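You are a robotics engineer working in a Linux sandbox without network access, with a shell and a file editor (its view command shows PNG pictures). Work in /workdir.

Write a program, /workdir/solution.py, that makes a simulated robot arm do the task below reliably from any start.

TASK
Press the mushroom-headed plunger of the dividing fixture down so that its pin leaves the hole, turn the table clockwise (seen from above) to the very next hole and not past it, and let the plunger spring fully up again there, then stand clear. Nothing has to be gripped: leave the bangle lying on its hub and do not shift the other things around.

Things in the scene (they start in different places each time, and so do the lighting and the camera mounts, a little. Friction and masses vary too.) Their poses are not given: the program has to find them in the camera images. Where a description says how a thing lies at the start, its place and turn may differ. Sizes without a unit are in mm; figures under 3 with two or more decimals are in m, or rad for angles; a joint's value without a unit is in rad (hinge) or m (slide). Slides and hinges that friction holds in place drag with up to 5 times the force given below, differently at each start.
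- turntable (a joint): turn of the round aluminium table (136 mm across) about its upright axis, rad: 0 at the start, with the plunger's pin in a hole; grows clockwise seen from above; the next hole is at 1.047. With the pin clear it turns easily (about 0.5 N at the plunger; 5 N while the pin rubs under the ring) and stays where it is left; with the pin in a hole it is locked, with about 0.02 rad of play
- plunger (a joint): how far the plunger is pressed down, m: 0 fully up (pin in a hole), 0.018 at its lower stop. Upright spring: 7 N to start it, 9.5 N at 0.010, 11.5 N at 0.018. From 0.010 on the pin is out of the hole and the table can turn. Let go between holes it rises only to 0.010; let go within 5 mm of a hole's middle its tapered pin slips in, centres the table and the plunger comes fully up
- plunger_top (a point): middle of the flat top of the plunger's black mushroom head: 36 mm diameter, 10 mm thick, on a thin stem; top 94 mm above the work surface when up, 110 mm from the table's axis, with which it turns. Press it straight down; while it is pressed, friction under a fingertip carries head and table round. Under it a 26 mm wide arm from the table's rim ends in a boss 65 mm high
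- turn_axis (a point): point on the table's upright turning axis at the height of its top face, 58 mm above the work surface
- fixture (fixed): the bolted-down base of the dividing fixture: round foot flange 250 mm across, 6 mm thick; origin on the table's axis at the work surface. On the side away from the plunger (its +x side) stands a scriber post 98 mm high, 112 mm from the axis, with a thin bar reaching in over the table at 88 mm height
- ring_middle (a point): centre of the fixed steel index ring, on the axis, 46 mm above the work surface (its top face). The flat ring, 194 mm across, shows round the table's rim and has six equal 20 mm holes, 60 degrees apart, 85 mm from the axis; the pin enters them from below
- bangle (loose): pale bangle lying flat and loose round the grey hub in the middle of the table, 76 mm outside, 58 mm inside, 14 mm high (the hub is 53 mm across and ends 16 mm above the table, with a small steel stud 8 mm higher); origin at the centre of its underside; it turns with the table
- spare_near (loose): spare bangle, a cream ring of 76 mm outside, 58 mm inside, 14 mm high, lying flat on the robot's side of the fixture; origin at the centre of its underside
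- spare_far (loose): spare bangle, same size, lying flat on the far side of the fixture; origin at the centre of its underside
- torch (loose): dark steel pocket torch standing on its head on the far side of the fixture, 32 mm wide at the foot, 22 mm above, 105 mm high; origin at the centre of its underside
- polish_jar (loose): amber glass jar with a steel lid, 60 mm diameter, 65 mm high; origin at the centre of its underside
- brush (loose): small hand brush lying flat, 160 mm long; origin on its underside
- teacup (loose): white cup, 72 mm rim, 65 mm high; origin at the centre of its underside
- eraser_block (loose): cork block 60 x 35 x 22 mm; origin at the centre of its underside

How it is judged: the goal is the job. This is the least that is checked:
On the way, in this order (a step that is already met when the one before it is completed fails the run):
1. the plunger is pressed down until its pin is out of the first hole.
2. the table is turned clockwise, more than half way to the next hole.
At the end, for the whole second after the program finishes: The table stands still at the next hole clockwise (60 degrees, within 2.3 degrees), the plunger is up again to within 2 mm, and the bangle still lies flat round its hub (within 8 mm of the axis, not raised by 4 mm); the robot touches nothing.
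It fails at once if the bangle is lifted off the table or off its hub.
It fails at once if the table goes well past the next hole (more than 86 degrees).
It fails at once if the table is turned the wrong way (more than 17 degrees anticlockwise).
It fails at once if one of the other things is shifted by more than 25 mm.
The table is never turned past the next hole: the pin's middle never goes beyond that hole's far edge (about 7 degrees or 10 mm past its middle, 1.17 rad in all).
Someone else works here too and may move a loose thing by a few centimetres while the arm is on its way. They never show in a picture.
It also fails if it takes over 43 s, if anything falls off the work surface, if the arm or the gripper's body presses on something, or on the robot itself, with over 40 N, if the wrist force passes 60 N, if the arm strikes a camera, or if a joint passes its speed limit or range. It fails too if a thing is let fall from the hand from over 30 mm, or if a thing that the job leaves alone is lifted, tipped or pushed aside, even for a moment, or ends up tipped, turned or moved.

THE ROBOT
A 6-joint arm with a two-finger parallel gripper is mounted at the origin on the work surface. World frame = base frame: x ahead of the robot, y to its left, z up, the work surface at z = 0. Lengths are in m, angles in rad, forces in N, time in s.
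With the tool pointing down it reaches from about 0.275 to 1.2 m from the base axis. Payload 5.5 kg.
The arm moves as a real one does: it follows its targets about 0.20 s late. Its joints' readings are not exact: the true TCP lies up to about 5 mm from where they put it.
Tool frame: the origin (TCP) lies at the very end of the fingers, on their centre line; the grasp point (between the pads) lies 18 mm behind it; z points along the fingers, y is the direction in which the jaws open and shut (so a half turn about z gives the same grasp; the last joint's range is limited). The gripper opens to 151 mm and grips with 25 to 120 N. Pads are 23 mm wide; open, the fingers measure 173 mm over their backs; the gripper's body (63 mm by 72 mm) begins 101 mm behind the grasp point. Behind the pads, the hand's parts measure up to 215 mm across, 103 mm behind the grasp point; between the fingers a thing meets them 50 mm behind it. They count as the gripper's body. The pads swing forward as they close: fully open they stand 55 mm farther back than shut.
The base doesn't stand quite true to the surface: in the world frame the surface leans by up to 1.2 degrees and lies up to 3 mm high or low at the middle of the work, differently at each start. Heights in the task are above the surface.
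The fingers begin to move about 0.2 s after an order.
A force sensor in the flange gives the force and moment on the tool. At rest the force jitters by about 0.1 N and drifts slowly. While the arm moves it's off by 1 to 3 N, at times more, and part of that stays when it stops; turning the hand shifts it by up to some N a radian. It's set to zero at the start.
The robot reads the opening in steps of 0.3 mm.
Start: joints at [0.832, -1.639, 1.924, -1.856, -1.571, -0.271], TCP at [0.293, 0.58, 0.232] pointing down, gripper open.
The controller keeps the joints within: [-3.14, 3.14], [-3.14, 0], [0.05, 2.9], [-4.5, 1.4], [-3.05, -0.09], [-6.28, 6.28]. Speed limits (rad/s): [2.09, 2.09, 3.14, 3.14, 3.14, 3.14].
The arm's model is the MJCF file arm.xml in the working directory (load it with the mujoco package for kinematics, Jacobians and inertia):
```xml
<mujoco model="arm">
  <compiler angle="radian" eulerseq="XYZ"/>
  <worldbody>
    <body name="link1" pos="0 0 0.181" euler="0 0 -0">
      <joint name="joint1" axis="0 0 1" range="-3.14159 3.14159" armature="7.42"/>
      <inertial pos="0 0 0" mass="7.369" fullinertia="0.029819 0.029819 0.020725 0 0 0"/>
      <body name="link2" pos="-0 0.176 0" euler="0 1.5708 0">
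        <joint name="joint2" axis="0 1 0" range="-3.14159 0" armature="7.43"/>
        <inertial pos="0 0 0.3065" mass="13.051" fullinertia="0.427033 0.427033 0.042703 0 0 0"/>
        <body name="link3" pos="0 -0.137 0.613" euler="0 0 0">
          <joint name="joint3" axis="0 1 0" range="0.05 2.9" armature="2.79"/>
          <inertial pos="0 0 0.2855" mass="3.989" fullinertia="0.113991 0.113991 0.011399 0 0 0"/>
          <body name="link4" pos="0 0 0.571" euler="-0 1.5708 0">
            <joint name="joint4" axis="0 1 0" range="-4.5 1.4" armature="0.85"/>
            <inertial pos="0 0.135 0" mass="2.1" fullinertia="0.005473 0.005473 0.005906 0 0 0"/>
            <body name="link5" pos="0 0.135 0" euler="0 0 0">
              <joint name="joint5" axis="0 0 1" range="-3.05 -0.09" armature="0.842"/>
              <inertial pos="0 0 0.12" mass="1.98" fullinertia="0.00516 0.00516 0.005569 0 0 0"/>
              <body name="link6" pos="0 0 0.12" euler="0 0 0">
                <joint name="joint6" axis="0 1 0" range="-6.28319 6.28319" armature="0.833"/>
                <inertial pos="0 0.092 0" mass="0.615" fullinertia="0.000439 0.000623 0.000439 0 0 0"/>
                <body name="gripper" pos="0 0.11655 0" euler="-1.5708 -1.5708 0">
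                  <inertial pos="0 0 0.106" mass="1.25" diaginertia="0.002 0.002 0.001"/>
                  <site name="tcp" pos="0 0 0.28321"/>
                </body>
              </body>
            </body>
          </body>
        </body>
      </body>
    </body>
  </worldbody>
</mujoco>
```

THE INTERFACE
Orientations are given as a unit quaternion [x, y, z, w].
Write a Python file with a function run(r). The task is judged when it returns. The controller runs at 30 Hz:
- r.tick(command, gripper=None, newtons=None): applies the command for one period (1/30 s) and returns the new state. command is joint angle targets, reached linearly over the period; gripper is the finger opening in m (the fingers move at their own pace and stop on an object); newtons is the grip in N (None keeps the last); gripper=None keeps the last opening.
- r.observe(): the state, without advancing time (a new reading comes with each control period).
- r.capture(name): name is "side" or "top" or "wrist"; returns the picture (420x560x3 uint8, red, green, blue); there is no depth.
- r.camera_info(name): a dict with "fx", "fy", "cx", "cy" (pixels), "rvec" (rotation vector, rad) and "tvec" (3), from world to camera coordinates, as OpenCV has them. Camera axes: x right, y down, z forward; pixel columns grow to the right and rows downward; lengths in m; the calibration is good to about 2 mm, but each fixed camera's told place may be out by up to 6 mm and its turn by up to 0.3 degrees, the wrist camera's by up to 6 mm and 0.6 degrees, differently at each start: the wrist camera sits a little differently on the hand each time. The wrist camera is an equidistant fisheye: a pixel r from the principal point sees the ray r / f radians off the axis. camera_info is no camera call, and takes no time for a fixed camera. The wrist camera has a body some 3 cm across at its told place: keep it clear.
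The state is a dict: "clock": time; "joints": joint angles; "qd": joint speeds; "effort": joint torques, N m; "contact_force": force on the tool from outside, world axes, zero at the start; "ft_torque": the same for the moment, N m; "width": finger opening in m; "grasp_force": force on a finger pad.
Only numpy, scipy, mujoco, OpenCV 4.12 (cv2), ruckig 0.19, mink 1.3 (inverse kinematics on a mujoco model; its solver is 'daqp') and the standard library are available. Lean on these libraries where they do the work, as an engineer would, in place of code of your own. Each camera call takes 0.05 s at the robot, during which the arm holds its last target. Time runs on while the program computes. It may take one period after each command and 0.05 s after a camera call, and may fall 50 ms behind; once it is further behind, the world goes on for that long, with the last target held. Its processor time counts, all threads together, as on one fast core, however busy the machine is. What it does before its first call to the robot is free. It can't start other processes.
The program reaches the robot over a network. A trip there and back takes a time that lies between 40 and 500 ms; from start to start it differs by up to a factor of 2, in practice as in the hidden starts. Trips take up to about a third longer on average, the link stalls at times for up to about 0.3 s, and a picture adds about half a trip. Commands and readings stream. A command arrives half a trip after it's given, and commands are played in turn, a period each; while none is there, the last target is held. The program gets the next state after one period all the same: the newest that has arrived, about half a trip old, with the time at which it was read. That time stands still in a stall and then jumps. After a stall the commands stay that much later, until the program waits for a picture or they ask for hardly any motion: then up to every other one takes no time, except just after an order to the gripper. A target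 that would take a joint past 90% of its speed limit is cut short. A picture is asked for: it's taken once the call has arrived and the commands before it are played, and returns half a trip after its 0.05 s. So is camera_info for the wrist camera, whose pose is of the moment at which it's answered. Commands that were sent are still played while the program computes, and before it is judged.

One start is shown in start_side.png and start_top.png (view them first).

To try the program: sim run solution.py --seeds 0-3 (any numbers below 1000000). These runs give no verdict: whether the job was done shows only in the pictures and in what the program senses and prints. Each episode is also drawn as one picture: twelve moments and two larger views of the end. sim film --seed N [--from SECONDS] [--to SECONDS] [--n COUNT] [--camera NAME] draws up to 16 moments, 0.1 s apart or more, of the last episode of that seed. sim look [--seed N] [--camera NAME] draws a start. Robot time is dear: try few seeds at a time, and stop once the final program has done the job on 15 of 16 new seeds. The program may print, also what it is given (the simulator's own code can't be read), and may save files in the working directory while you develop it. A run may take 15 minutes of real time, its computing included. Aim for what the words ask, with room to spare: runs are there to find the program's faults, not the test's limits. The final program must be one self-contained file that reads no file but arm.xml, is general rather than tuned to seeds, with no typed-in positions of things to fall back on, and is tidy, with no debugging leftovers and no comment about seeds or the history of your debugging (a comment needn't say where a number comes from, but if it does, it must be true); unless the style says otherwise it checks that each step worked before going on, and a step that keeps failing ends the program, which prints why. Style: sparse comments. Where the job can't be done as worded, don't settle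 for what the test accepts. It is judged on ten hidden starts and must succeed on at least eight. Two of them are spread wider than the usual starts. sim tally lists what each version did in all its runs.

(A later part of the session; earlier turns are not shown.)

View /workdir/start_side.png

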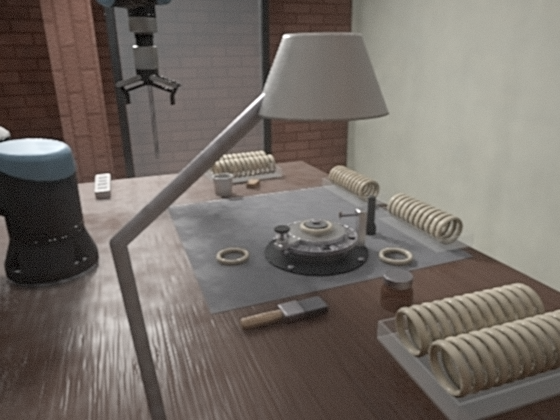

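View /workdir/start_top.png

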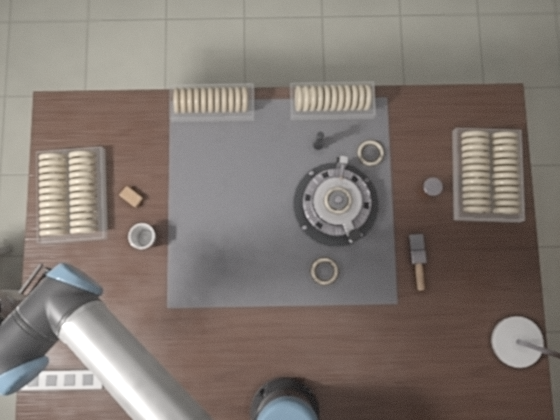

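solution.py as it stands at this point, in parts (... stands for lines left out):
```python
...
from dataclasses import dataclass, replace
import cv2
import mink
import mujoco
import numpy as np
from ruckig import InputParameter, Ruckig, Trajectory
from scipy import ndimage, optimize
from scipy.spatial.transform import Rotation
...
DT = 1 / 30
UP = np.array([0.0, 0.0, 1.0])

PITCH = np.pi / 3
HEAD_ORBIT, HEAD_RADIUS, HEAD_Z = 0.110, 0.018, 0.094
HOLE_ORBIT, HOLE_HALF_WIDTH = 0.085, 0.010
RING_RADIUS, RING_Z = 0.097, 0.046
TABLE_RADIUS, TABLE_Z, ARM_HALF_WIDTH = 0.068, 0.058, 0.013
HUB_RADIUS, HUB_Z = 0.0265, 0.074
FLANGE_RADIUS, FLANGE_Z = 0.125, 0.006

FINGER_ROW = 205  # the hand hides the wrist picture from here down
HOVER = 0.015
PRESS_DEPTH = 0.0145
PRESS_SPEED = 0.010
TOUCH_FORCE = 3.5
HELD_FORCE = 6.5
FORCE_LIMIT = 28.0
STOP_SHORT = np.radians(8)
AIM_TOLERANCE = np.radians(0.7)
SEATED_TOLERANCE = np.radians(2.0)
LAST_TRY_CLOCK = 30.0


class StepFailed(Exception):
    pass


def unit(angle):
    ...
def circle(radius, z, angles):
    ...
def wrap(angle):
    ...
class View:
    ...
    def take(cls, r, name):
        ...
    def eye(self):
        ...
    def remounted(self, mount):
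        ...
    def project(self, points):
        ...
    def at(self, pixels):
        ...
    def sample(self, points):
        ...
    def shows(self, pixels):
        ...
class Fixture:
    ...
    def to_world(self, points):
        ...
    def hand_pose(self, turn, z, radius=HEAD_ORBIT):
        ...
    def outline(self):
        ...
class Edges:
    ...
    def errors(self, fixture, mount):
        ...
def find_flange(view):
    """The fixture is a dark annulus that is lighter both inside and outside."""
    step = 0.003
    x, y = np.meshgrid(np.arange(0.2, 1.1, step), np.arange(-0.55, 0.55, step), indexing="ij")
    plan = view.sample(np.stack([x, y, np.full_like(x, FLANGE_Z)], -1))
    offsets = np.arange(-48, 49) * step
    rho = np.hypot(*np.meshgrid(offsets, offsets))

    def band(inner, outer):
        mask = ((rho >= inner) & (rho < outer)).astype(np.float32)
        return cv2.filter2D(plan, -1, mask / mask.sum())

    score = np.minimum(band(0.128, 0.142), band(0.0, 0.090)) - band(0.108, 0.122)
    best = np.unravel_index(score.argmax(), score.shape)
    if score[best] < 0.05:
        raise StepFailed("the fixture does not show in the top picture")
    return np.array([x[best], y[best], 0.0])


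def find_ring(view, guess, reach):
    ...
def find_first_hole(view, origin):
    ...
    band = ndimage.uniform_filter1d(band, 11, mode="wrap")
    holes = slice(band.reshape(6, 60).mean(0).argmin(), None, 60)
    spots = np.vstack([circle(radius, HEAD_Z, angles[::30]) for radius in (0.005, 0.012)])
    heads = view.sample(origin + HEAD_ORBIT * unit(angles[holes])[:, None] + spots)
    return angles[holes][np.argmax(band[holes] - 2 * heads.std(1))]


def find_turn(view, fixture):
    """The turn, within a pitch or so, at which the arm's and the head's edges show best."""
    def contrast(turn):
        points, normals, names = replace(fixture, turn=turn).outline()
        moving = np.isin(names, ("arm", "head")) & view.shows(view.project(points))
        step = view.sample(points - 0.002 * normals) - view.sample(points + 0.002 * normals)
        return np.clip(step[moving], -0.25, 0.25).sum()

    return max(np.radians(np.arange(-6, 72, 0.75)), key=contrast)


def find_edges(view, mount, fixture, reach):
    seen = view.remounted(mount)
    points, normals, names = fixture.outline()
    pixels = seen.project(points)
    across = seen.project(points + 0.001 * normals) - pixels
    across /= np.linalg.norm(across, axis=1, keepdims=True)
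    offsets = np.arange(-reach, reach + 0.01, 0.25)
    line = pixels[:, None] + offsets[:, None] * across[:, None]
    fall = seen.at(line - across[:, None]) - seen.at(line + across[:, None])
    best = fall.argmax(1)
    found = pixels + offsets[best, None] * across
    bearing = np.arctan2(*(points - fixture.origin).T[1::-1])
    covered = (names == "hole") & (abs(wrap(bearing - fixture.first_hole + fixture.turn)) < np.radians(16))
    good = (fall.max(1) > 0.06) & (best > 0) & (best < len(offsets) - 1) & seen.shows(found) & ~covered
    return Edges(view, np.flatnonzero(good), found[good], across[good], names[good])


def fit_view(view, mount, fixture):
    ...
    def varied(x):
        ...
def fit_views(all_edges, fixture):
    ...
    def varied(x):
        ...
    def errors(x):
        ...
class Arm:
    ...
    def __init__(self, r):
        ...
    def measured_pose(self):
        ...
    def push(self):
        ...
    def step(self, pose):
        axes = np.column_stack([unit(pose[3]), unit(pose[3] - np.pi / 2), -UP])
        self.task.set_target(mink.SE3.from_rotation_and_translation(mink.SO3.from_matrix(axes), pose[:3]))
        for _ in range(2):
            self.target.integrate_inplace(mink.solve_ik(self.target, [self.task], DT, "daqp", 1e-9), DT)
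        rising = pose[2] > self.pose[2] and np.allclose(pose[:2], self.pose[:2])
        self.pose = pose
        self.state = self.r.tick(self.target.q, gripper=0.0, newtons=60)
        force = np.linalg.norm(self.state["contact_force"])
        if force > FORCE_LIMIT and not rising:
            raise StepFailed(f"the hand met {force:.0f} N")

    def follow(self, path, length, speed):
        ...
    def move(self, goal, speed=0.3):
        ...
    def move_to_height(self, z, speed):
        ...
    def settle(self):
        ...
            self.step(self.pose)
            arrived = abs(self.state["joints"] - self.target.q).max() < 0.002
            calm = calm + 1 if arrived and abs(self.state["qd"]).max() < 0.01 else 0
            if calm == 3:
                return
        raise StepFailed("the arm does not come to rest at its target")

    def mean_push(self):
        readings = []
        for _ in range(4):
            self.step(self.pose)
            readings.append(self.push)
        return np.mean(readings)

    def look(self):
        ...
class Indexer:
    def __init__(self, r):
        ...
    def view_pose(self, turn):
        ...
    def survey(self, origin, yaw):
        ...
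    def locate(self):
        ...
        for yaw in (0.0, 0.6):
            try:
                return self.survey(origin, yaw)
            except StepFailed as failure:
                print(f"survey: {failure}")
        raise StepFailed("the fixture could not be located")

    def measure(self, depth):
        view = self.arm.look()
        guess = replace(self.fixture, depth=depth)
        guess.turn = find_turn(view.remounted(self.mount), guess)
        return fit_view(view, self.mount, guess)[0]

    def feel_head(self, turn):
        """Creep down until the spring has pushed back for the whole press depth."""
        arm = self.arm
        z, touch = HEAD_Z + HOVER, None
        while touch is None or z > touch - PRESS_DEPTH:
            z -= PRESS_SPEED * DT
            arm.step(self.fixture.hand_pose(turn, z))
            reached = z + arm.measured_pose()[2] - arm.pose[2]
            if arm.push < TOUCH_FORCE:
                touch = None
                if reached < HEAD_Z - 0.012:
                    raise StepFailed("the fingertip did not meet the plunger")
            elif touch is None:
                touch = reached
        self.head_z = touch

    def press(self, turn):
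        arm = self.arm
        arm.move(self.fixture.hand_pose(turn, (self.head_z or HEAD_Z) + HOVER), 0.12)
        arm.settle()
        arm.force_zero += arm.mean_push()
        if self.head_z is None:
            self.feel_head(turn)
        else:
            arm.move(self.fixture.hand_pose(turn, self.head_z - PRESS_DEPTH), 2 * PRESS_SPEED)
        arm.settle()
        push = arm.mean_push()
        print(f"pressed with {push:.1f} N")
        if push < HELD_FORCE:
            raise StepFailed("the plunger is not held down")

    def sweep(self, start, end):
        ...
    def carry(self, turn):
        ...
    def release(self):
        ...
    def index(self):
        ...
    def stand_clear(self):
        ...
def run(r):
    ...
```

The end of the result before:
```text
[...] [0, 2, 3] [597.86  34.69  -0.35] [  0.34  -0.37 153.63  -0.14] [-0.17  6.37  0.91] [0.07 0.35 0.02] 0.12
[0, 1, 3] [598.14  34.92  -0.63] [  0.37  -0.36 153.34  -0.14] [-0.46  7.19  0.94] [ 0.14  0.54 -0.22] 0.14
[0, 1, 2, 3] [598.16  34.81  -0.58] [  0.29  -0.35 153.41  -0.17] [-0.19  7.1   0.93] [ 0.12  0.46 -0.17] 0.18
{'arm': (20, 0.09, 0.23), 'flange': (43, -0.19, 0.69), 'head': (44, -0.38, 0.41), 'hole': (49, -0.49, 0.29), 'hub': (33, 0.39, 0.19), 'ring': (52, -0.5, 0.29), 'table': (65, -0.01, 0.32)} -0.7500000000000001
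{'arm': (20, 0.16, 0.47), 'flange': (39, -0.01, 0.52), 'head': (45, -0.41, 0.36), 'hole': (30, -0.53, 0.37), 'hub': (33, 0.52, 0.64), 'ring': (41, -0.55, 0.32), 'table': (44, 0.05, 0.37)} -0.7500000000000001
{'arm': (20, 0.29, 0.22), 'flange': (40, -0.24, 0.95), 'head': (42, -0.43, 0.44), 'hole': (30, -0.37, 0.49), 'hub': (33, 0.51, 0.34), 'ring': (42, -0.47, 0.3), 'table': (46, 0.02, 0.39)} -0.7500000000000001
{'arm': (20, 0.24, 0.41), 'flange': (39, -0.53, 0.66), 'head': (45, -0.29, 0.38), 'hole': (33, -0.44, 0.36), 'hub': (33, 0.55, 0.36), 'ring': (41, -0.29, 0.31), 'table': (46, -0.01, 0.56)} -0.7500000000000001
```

```bash
cd /workdir; cat > wrap.txt <<'E'

import pickle
class Rec:
    def __init__(s,r): s.r=r; s.log=[]; s.pics=[]
    def observe(s): return s.r.observe()
    def tick(s,q,**k):
        st=s.r.tick(q,**k); s.log.append((np.array(q),st)); return st
    def capture(s,n):
        s.im=s.r.capture(n); return s.im
    def camera_info(s,n):
        i=s.r.camera_info(n); s.pics.append((s.im,i,n)); return i
def run(r):
    r=Rec(r); I=Indexer(r)
    try: I.index(); print('done')
    except StepFailed as f: print('stopped',f)
    I.stand_clear()
    F=I.fixture
    print(np.round(F.origin*1e3,1),np.degrees([*F.lean,F.first_hole,F.turn]).round(2),(I.mount*1e3).round(1),I.head_z)
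    pickle.dump((r.log,r.pics,vars(F),I.mount,I.head_z),open('d/r_%d_%d.pkl'%tuple(F.origin[:2]*1000),'wb'))
E
cat solution.py wrap.txt > dev.py; sim run dev.py --seeds 1-2
cat > pl.py <<'E'
import pickle,sys,glob,numpy as np,mujoco,cv2,os
m=mujoco.MjModel.from_xml_path('arm.xml');d=mujoco.MjData(m)
def fk(q): d.qpos[:]=q;mujoco.mj_kinematics(m,d);return d.site_xpos[0].copy()
fs=sorted(glob.glob('d/r_*'),key=os.path.getmtime)[-int(sys.argv[1]):]
rows=[]
for f in fs:
    log,pics,F,mount,hz=pickle.load(open(f,'rb'))
    im=np.full((420,1120,3),255,np.uint8)
    t=np.array([s['clock'] for q,s in log]); P=np.array([fk(s['joints']) for q,s in log]);C=np.array([fk(q) for q,s in log]); Fo=np.array([s['contact_force'] for q,s in log])
    u=P[:,:2]-F['origin'][:2];u/=np.linalg.norm(u,axis=1)[:,None]
    for y in range(-10,26,5): cv2.line(im,(0,300-y*11),(1120,300-y*11),(220,220,220)); cv2.putText(im,str(y),(0,300-y*11),0,.4,(0,0,0))
    for y,c in [(Fo[:,2],(0,0,255)),((Fo[:,:2]*u).sum(1),(0,160,0)),(Fo[:,0]*u[:,1]-Fo[:,1]*u[:,0],(255,0,0)),((P[:,2]-hz-F['origin'][2])*-1e3,(0,0,0)),((C[:,2]-hz-F['origin'][2])*-1e3,(150,150,150))]:
        cv2.polylines(im,[np.c_[(t-6)/(t[-1]-6)*1120,300-y*11].astype(np.int32)],False,c)
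    cv2.putText(im,f,(30,15),0,.5,(0,0,0))
    rows.append(np.hstack([im,cv2.resize(pics[-2][0][70:280,140:420,::-1],None,fx=2,fy=2),pics[-1][0][...,::-1]]))
cv2.imwrite('m.png',np.vstack(rows))
E
python pl.py 2
```

View /workdir/m.png

```text
seed 1: ran (19.81 s, 0.47 s of it while the program computed)
  peaks (forces smoothed over 0.04 s; joint_speed as a share of its limit): {'wrist_N': 11.04, 'joint_speed': 0.41}
  printed:
    pressed with 10.0 N
    stopped too few arm or head edges in the wrist picture
    [580.8  32.5   1.3] [0.0000e+00 1.1200e+00 2.7184e+02 1.9000e-01] [-5.2  3.1  0.7 -2.3  0.9 -1.6] 0.09444402733074063
seed 2: ran (26.72 s, 0.68 s of it while the program computed)
  peaks (forces smoothed over 0.04 s; joint_speed as a share of its limit): {'wrist_N': 11.38, 'joint_speed': 0.44}
  printed:
    pressed with 9.5 N
    hand at 52.0 deg, table at 52.2 deg
    hand at 59.8 deg, table at 16.1 deg
    near the top the plunger pushes with 6.4 N
    let go: table at 60.1 deg, head down 1.6 mm
    done
    [5.985e+02 3.500e+01 4.000e-01] [ 4.0000e-02 -4.9000e-01  1.5368e+02 -2.6000e-01] [ 0.4  5.3  0.9 -2.8  5.6  0.9] 0.09724198960381414
seed 1 drawn, picture: /workdir/pics/film_6_1.png
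seed 2 drawn, picture: /workdir/pics/film_6_2.png
2 run
```

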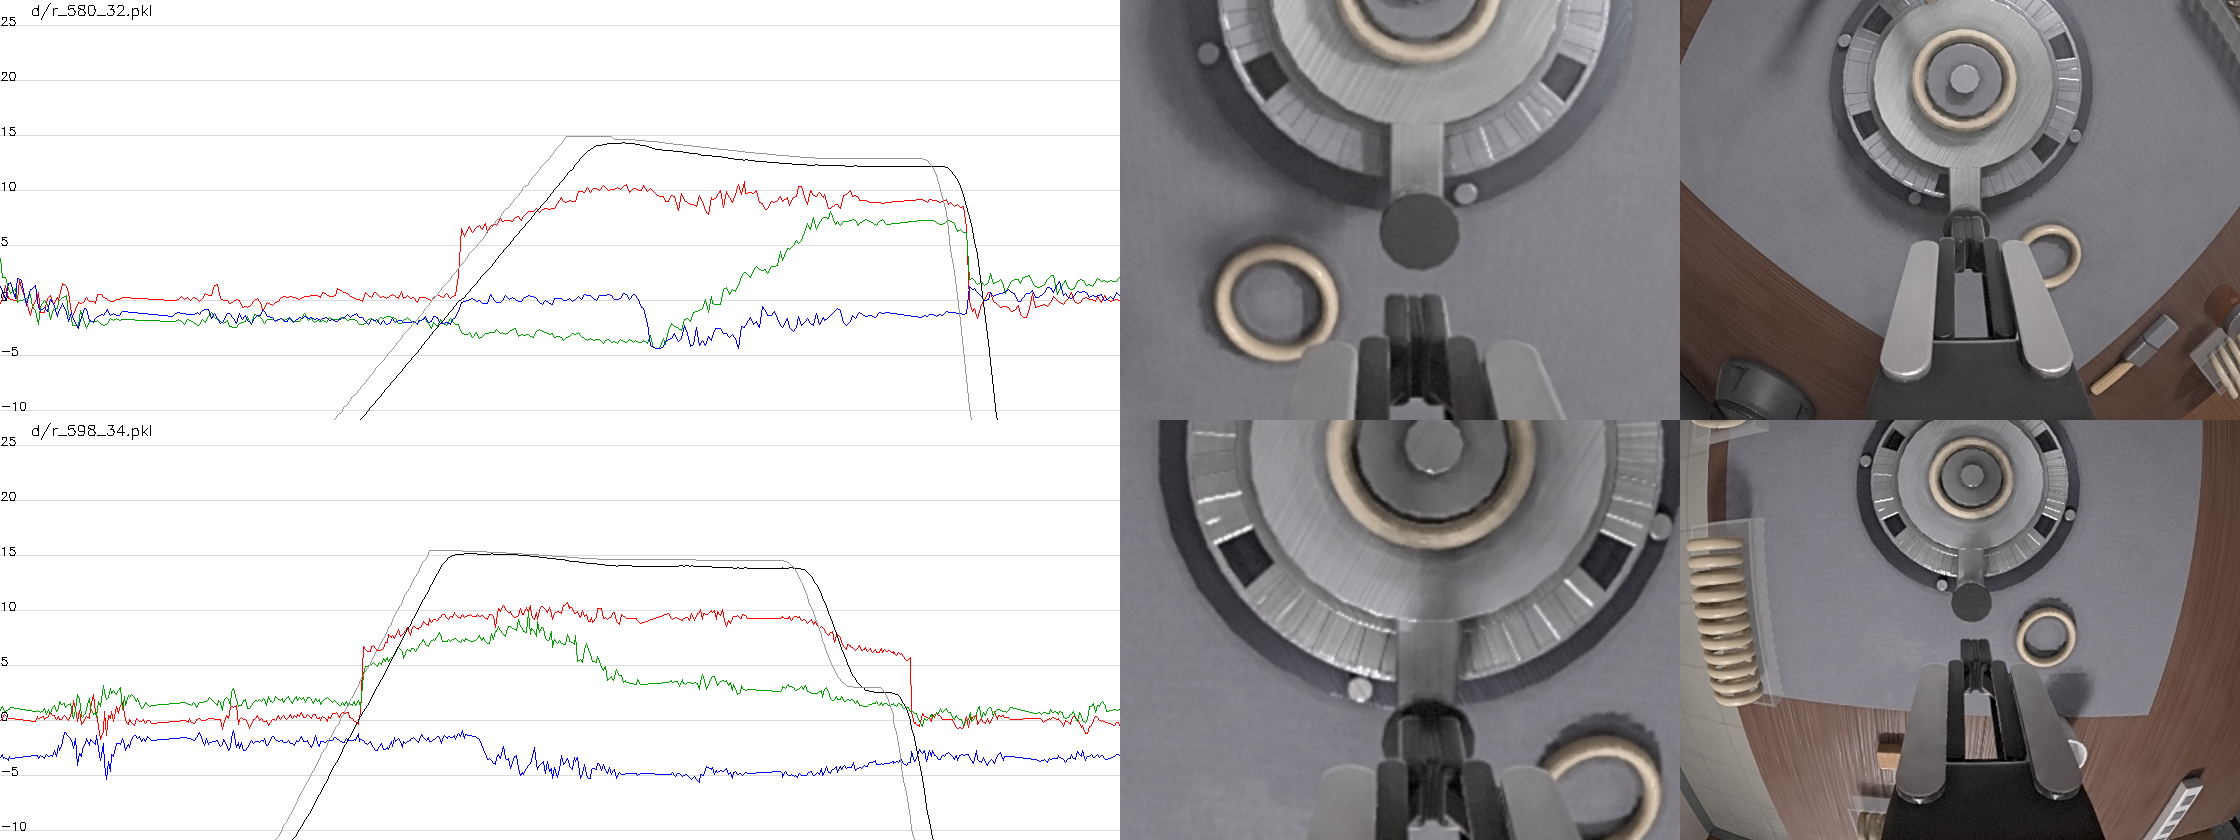

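```bash
cd /workdir; python - <<'E'
s=open('solution.py').read()
a=s.index("def find_turn"); b=s.index("def find_edges")
s=s[:a]+'''def find_plunger(view, fixture):
    """The turn and depth at which the arm's and the head's edges show best."""
    def contrast(candidate):
        points, normals, names = candidate.outline()
        moving = np.isin(names, ("arm", "head")) & view.shows(view.project(points))
        step = view.sample(points - 0.002 * normals) - view.sample(points + 0.002 * normals)
        return np.clip(step[moving], -0.25, 0.25).sum()

    turns = np.radians(np.arange(-3, 70, 1.0))
    return max((replace(fixture, turn=turn, depth=depth) for turn in turns for depth in (0.0, PIN_OUT)), key=contrast)


'''+s[b:]
a=s.index("    def measure(self, depth)"); b=s.index("    def feel_head")
s=s[:a]+'''    def inspect(self):
        for turn in (PITCH, PITCH / 2):
            self.arm.move(self.view_pose(turn), 0.15)
            view = self.arm.look()
            try:
                return fit_view(view, self.mount, find_plunger(view.remounted(self.mount), self.fixture))[0]
            except StepFailed as failure:
                print(f"inspection: {failure}")
        raise StepFailed("the table's turn could not be read")

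'''+s[b:]
a=s.index("        arm.settle()\n        push = arm.mean_push()\n        print(f\"pressed")
s=s[:a]+'''        if arm.settled_push() < HELD_FORCE:
            raise StepFailed("the plunger is not held down")

    def sweep(self, turn):
        z = self.head_z - PRESS_DEPTH
        self.arm.follow(lambda s: self.fixture.hand_pose(turn + s * (PITCH - turn), z),
                        HEAD_ORBIT * abs(PITCH - turn), 0.05)
        if self.arm.settled_push() < HELD_FORCE:
            raise StepFailed("the fingertip slid off the plunger")

    def release(self):
        """Only with its pin in a hole can the plunger follow the tip to the top of its travel."""
        arm = self.arm
        top = arm.pose[2] + PRESS_DEPTH
        arm.move_to_height(top - 0.003, 1.5 * PRESS_SPEED)
        near_top = arm.settled_push()
        arm.move_to_height(top + HOVER, 0.04)
        if near_top - arm.settled_push() < TOUCH_FORCE:
            raise StepFailed("the plunger did not come up")

    def try_index(self, turn):
        try:
            self.press(turn)
            self.sweep(turn)
            self.release()
            return True
        except StepFailed as failure:
            print(f"indexing: {failure}")
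            self.arm.move_to_height(self.view_pose(turn)[2], 0.08)
            return False

    def index(self):
        self.locate()
        turn = 0.0
        while self.arm.state["clock"] < LAST_TRY_CLOCK:
            risen = self.try_index(turn)
            seen = self.inspect()
            turn = seen.turn
            print(f"table at {np.degrees(turn):.1f} deg, head {1000 * seen.depth:.1f} mm down")
            if risen and abs(turn - PITCH) < SEATED_TOLERANCE:
                return
        raise StepFailed("the pin is not in the next hole and there is no time for another try")

    def stand_clear(self):
        self.arm.move_to_height(max(self.arm.pose[2], 0.18), 0.08)


def run(r):
    indexer = Indexer(r)
    try:
        indexer.index()
        print("done: the pin is in the next hole")
    except StepFailed as failure:
        print(f"stopped: {failure}")
    indexer.stand_clear()
'''
s=s.replace('''    def mean_push(self):
        readings = []''','''    def settled_push(self):
        self.settle()
        readings = []''')
s=s.replace('''        arm.settle()
        arm.force_zero += arm.mean_push()''','''        arm.force_zero += arm.settled_push()''')
s=s.replace('''STOP_SHORT = np.radians(8)
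AIM_TOLERANCE = np.radians(0.7)
''','').replace("LAST_TRY_CLOCK = 30.0","LAST_TRY_CLOCK = 29.0")
s=s.replace("FLANGE_Z = 0.125, 0.006\n","FLANGE_Z = 0.125, 0.006\nPIN_OUT = 0.010\n")
s=s.replace('''        rising = pose[2] > self.pose[2] and np.allclose(pose[:2], self.pose[:2])
''','''        rising = pose[2] > self.pose[2] and np.allclose(pose[:2], self.pose[:2], atol=1e-6)
''')
open('solution.py','w').write(s)
E
cat solution.py wrap.txt > dev.py; sim run dev.py --seeds 3-6;python pl.py 4
for s in $(seq 100 139); do sim look --seed $s --camera top; done | awk '{print $2}' > looks.txt
cat > t4.py <<'E'
import solution,pickle,cv2,numpy as np,inspect
src=inspect.getsource(solution.find_flange).replace("    return np.array([x[best]","    s2=score.copy(); s2[np.hypot(x-x[best],y-y[best])<.06]=-9; print(x[best].round(3),y[best].round(3),score[best].round(2),s2.max().round(2))\n    return np.array([x[best]")
exec(src,vars(solution))
D=pickle.load(open('d/p0.pkl','rb'))
class R:
    def capture(s,n): return s.im
    def camera_info(s,n): return D['top'][1]
r=R();T=[]
for f in open('looks.txt').read().split():
    r.im=cv2.imread(f)[...,::-1].copy(); v=solution.View.take(r,'top'); o=solution.find_flange(v); u=v.project(o).astype(int)
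    T.append(r.im[u[1]-90:u[1]+90,u[0]-90:u[0]+90,::-1])
cv2.imwrite('m2.png',np.vstack([np.hstack(T[i:i+10]) for i in range(0,40,10)]))
E
python t4.py | paste - - - -
```

View /workdir/m.png

View /workdir/m2.png

```text
seed 3: ran (23.87 s, 0.47 s of it while the program computed)
  peaks (forces smoothed over 0.04 s; joint_speed as a share of its limit): {'wrist_N': 11.75, 'joint_speed': 0.47}
  printed:
    table at 59.6 deg, head 0.3 mm down
    done
    [540.9   5.7   1.1] [ 1.0000e-01 -1.2100e+00  2.2128e+02 -2.5000e-01] [-1.2  0.   0.  -4.3  0.  -1.3] 0.09263034465388625
seed 4: ran (24.86 s, 0.49 s of it while the program computed)
  peaks (forces smoothed over 0.04 s; joint_speed as a share of its limit): {'wrist_N': 11.39, 'joint_speed': 0.46}
  printed:
    table at 60.1 deg, head 1.6 mm down
    done
    [585.  -80.9  -0.8] [ -0.75   0.4  152.75  -0.25] [-1.4 -0.2 -0.1 -5.8  0.5 -0.4] 0.10105173793433543
seed 5: ran (24.51 s, 0.49 s of it while the program computed)
  peaks (forces smoothed over 0.04 s; joint_speed as a share of its limit): {'wrist_N': 11.53, 'joint_speed': 0.5}
  printed:
    table at 59.8 deg, head 1.1 mm down
    done
    [545.  -59.2  -2.9] [  0.43  -0.2  180.32  -0.37] [ 1.  -2.2 -0.6 -0.9  1.9  0.3] 0.09813341663124363
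seed 6: ran (25.09 s, 0.49 s of it while the program computed)
  peaks (forces smoothed over 0.04 s; joint_speed as a share of its limit): {'wrist_N': 11.81, 'joint_speed': 0.47}
  printed:
    table at 59.9 deg, head 1.4 mm down
    done
    [636.9  37.    6.5] [ 2.0000e-02  2.6000e-01  1.9284e+02 -3.2000e-01] [-0.2  0.8  0.3 -3.9  2.2 -1. ] 0.092284431687591
seed 3 drawn, picture: /workdir/pics/film_10_3.png
seed 4 drawn, picture: /workdir/pics/film_10_4.png
seed 5 drawn, picture: /workdir/pics/film_10_5.png
seed 6 drawn, picture: /workdir/pics/film_10_6.png
4 run
0.614 0.131 0.31 0.08	0.596 -0.016 0.43 0.08	0.599 -0.013 0.36 0.13	0.521 -0.13 0.37 0.11
0.596 0.008 0.42 0.1	0.56 0.008 0.35 0.08	0.614 -0.052 0.49 0.1	0.56 0.008 0.45 0.09
0.584 0.044 0.36 0.14	0.593 0.179 0.45 0.11	0.563 0.089 0.45 0.14	0.524 0.029 0.52 0.09
0.647 0.017 0.43 0.14	0.563 -0.064 0.4 0.08	0.557 -0.193 0.36 0.11	0.602 -0.031 0.46 0.15
0.584 0.011 0.27 0.07	0.56 -0.034 0.35 0.08	0.53 0.194 0.32 0.11	0.65 -0.037 0.53 0.11
0.452 -0.163 0.51 0.1	0.533 0.041 0.39 0.11	0.584 -0.13 0.31 0.08	0.62 -0.139 0.41 0.09
0.605 -0.019 0.33 0.1	0.587 -0.103 0.34 0.1	0.536 0.017 0.36 0.11	0.554 -0.025 0.25 0.13
0.56 -0.088 0.32 0.12	0.581 -0.136 0.45 0.09	0.584 -0.139 0.36 0.09	0.56 -0.055 0.41 0.11
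0.59 0.017 0.43 0.1	0.602 -0.013 0.32 0.09	0.506 0.068 0.43 0.12	0.62 0.08 0.33 0.09
0.599 -0.07 0.3 0.11	0.551 -0.025 0.51 0.1	0.524 -0.025 0.36 0.09	0.62 0.128 0.41 0.09
```

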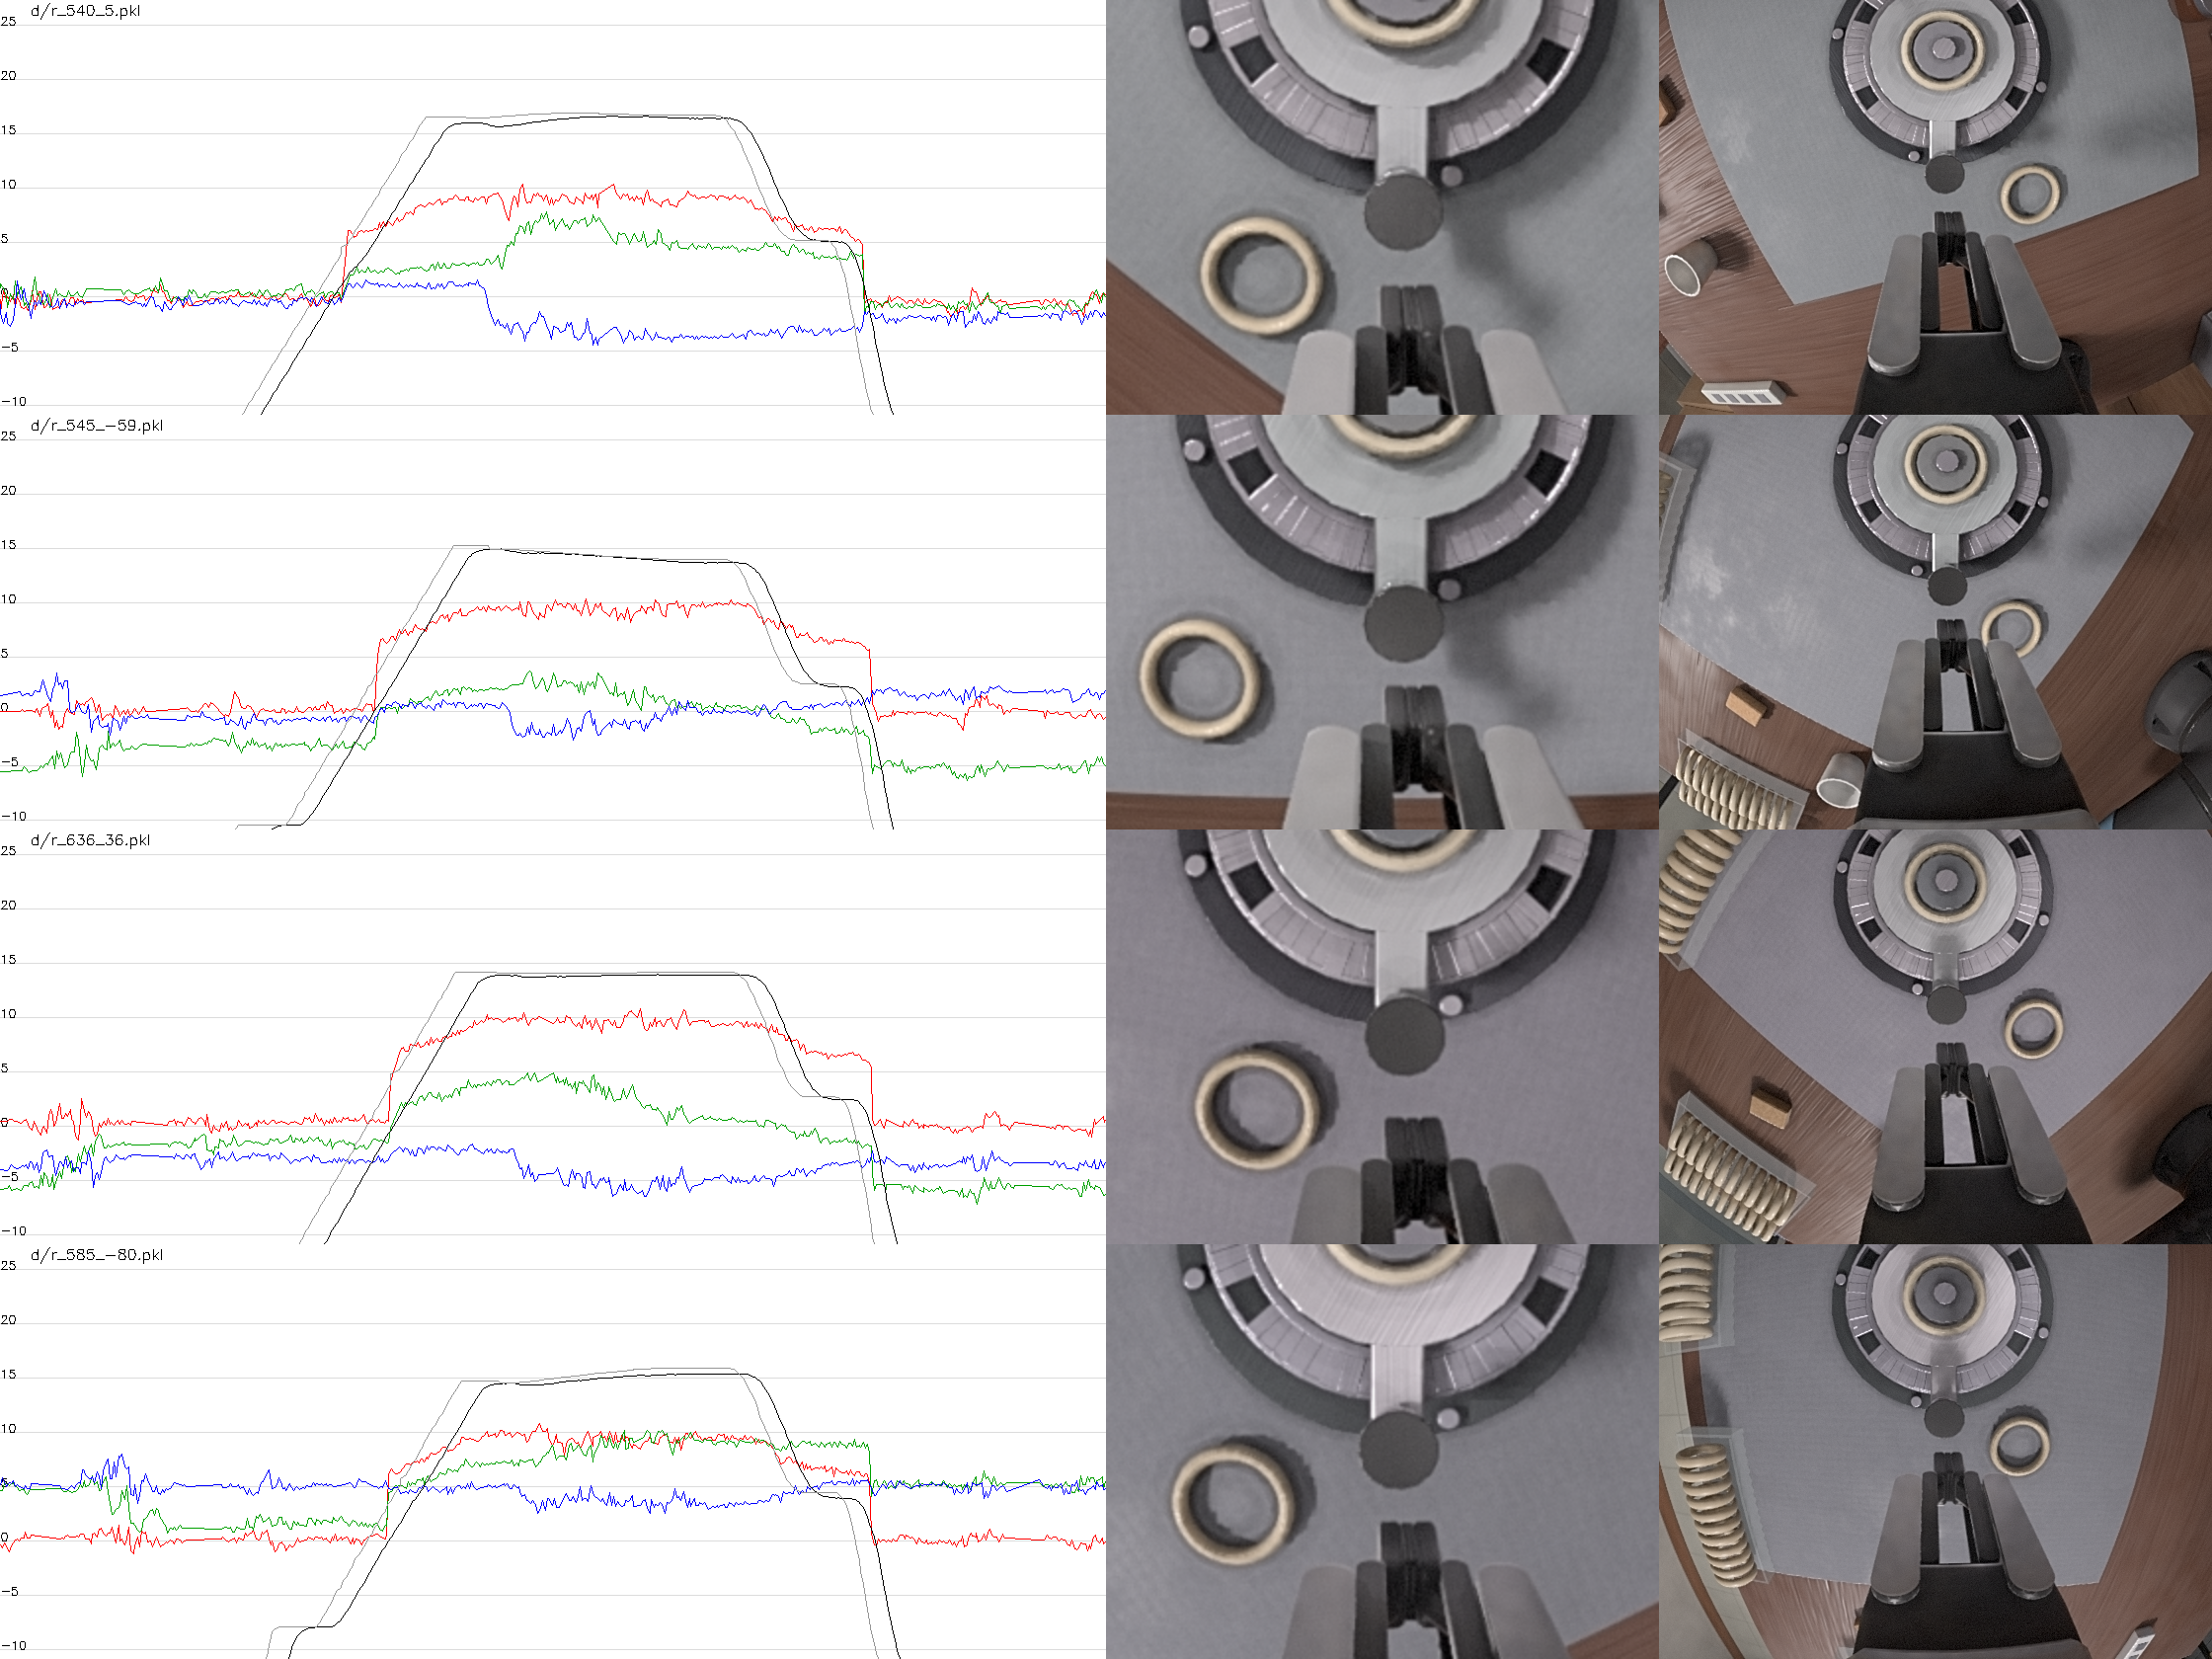

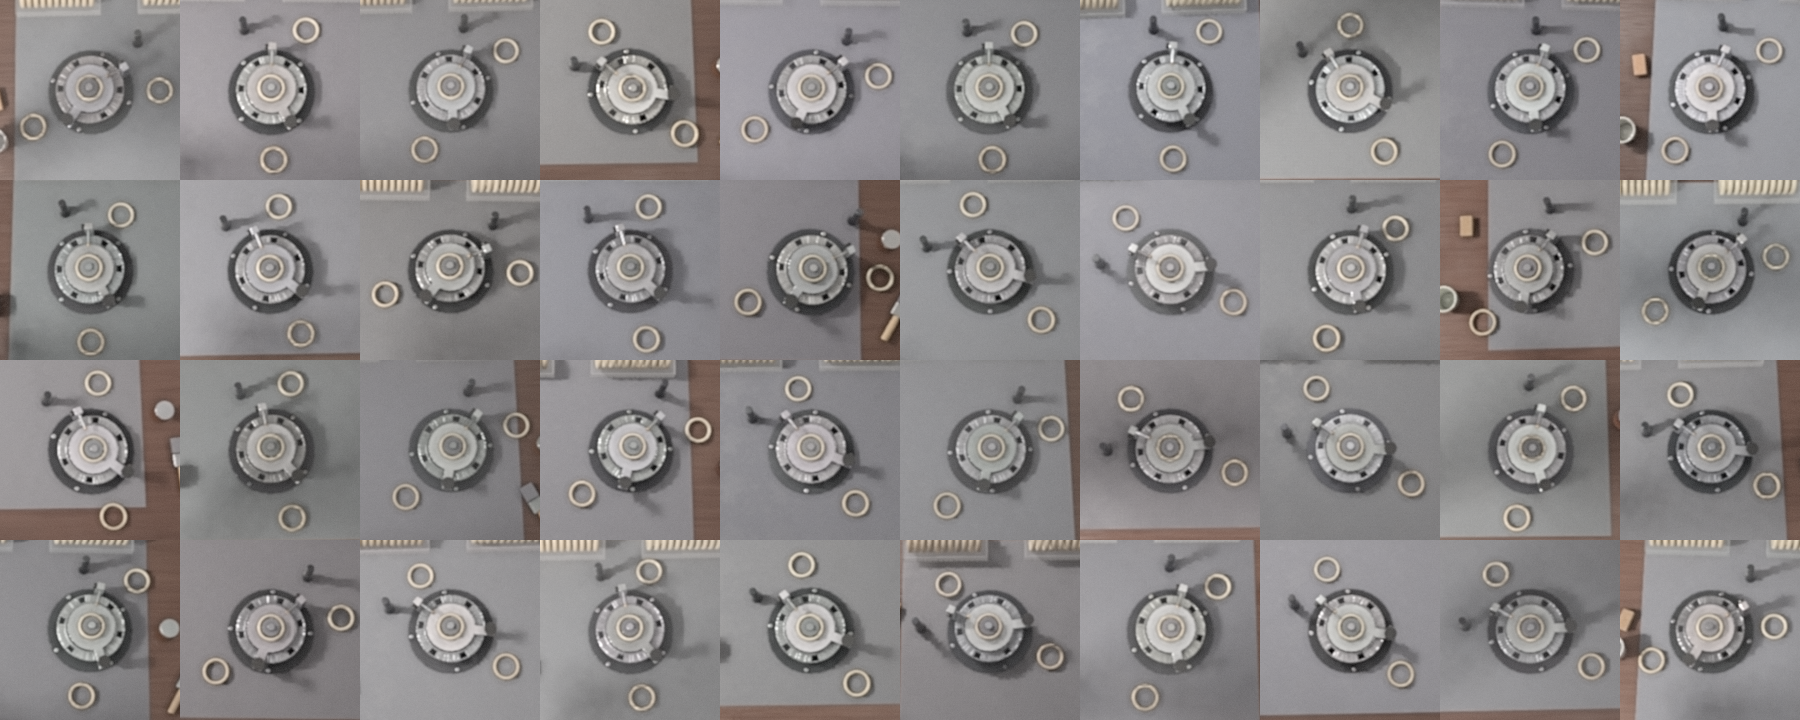

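```bash
cd /workdir; sed -i 's/^HOVER = 0.015/HOVER = 0.018/; s/if reached < HEAD_Z - 0.012:/if reached < HEAD_Z - HOVER:/; s/LAST_TRY_CLOCK = 29.0/LAST_TRY_CLOCK = 28.0/; s/score\[best\] < 0.05/score[best] < 0.1/' solution.py
cat solution.py wrap.txt > dev.py; sim run dev.py --seeds 120; sim run dev.py --seeds 135
(cat solution.py wrap.txt; cat <<'E'
_sw=Indexer.sweep
def sw(self,turn):
    global PITCH
    if not hasattr(self,'once'):
        self.once=1; PITCH=np.radians(48)
    try: _sw(self,turn)
    finally: PITCH=np.pi/3
Indexer.sweep=sw
E
) > fault.py; sim run fault.py --seeds 118; python pl.py 3
```

View /workdir/m.png

```text
seed 120: ran (24.11 s, 0.42 s of it while the program computed)
  peaks (forces smoothed over 0.04 s; joint_speed as a share of its limit): {'wrist_N': 10.23, 'joint_speed': 0.45}
  printed:
    table at 59.3 deg, head 0.4 mm down
    done
    [ 4.526e+02 -1.805e+02  1.000e-01] [-7.3000e-01  6.0000e-01  2.3239e+02 -1.7000e-01] [-2.9  1.   0.4  4.6  0.6 -0.6] 0.09620903058042687
seed 120 drawn, picture: /workdir/pics/film_11_120.png
1 run
seed 135: ran (23.42 s, 0.5 s of it while the program computed)
  peaks (forces smoothed over 0.04 s; joint_speed as a share of its limit): {'wrist_N': 10.38, 'joint_speed': 0.42}
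  printed:
    table at 59.3 deg, head -0.7 mm down
    done
    [628.   66.4  -7.3] [-1.0400e+00  4.5000e-01  2.7715e+02  2.0000e-01] [-2.4  2.7  0.7 -2.3 -1.  -0.7] 0.10122115288198644
seed 135 drawn, picture: /workdir/pics/film_12_135.png
1 run
seed 118: ran (35.88 s, 0.62 s of it while the program computed)
  peaks (forces smoothed over 0.04 s; joint_speed as a share of its limit): {'wrist_N': 11.33, 'joint_speed': 0.45}
  printed:
    indexing: the plunger did not come up
    table at 48.0 deg, head 11.4 mm down
    table at 60.3 deg, head 1.4 mm down
    done
    [5.176e+02 2.045e+02 3.000e-01] [ 1.6000e-01 -6.3000e-01  1.7043e+02 -2.1000e-01] [-2.1 -0.1 -0.  -8.   4.6 -1.1] 0.0983648163001369
seed 118 drawn, picture: /workdir/pics/film_13_118.png
1 run
```

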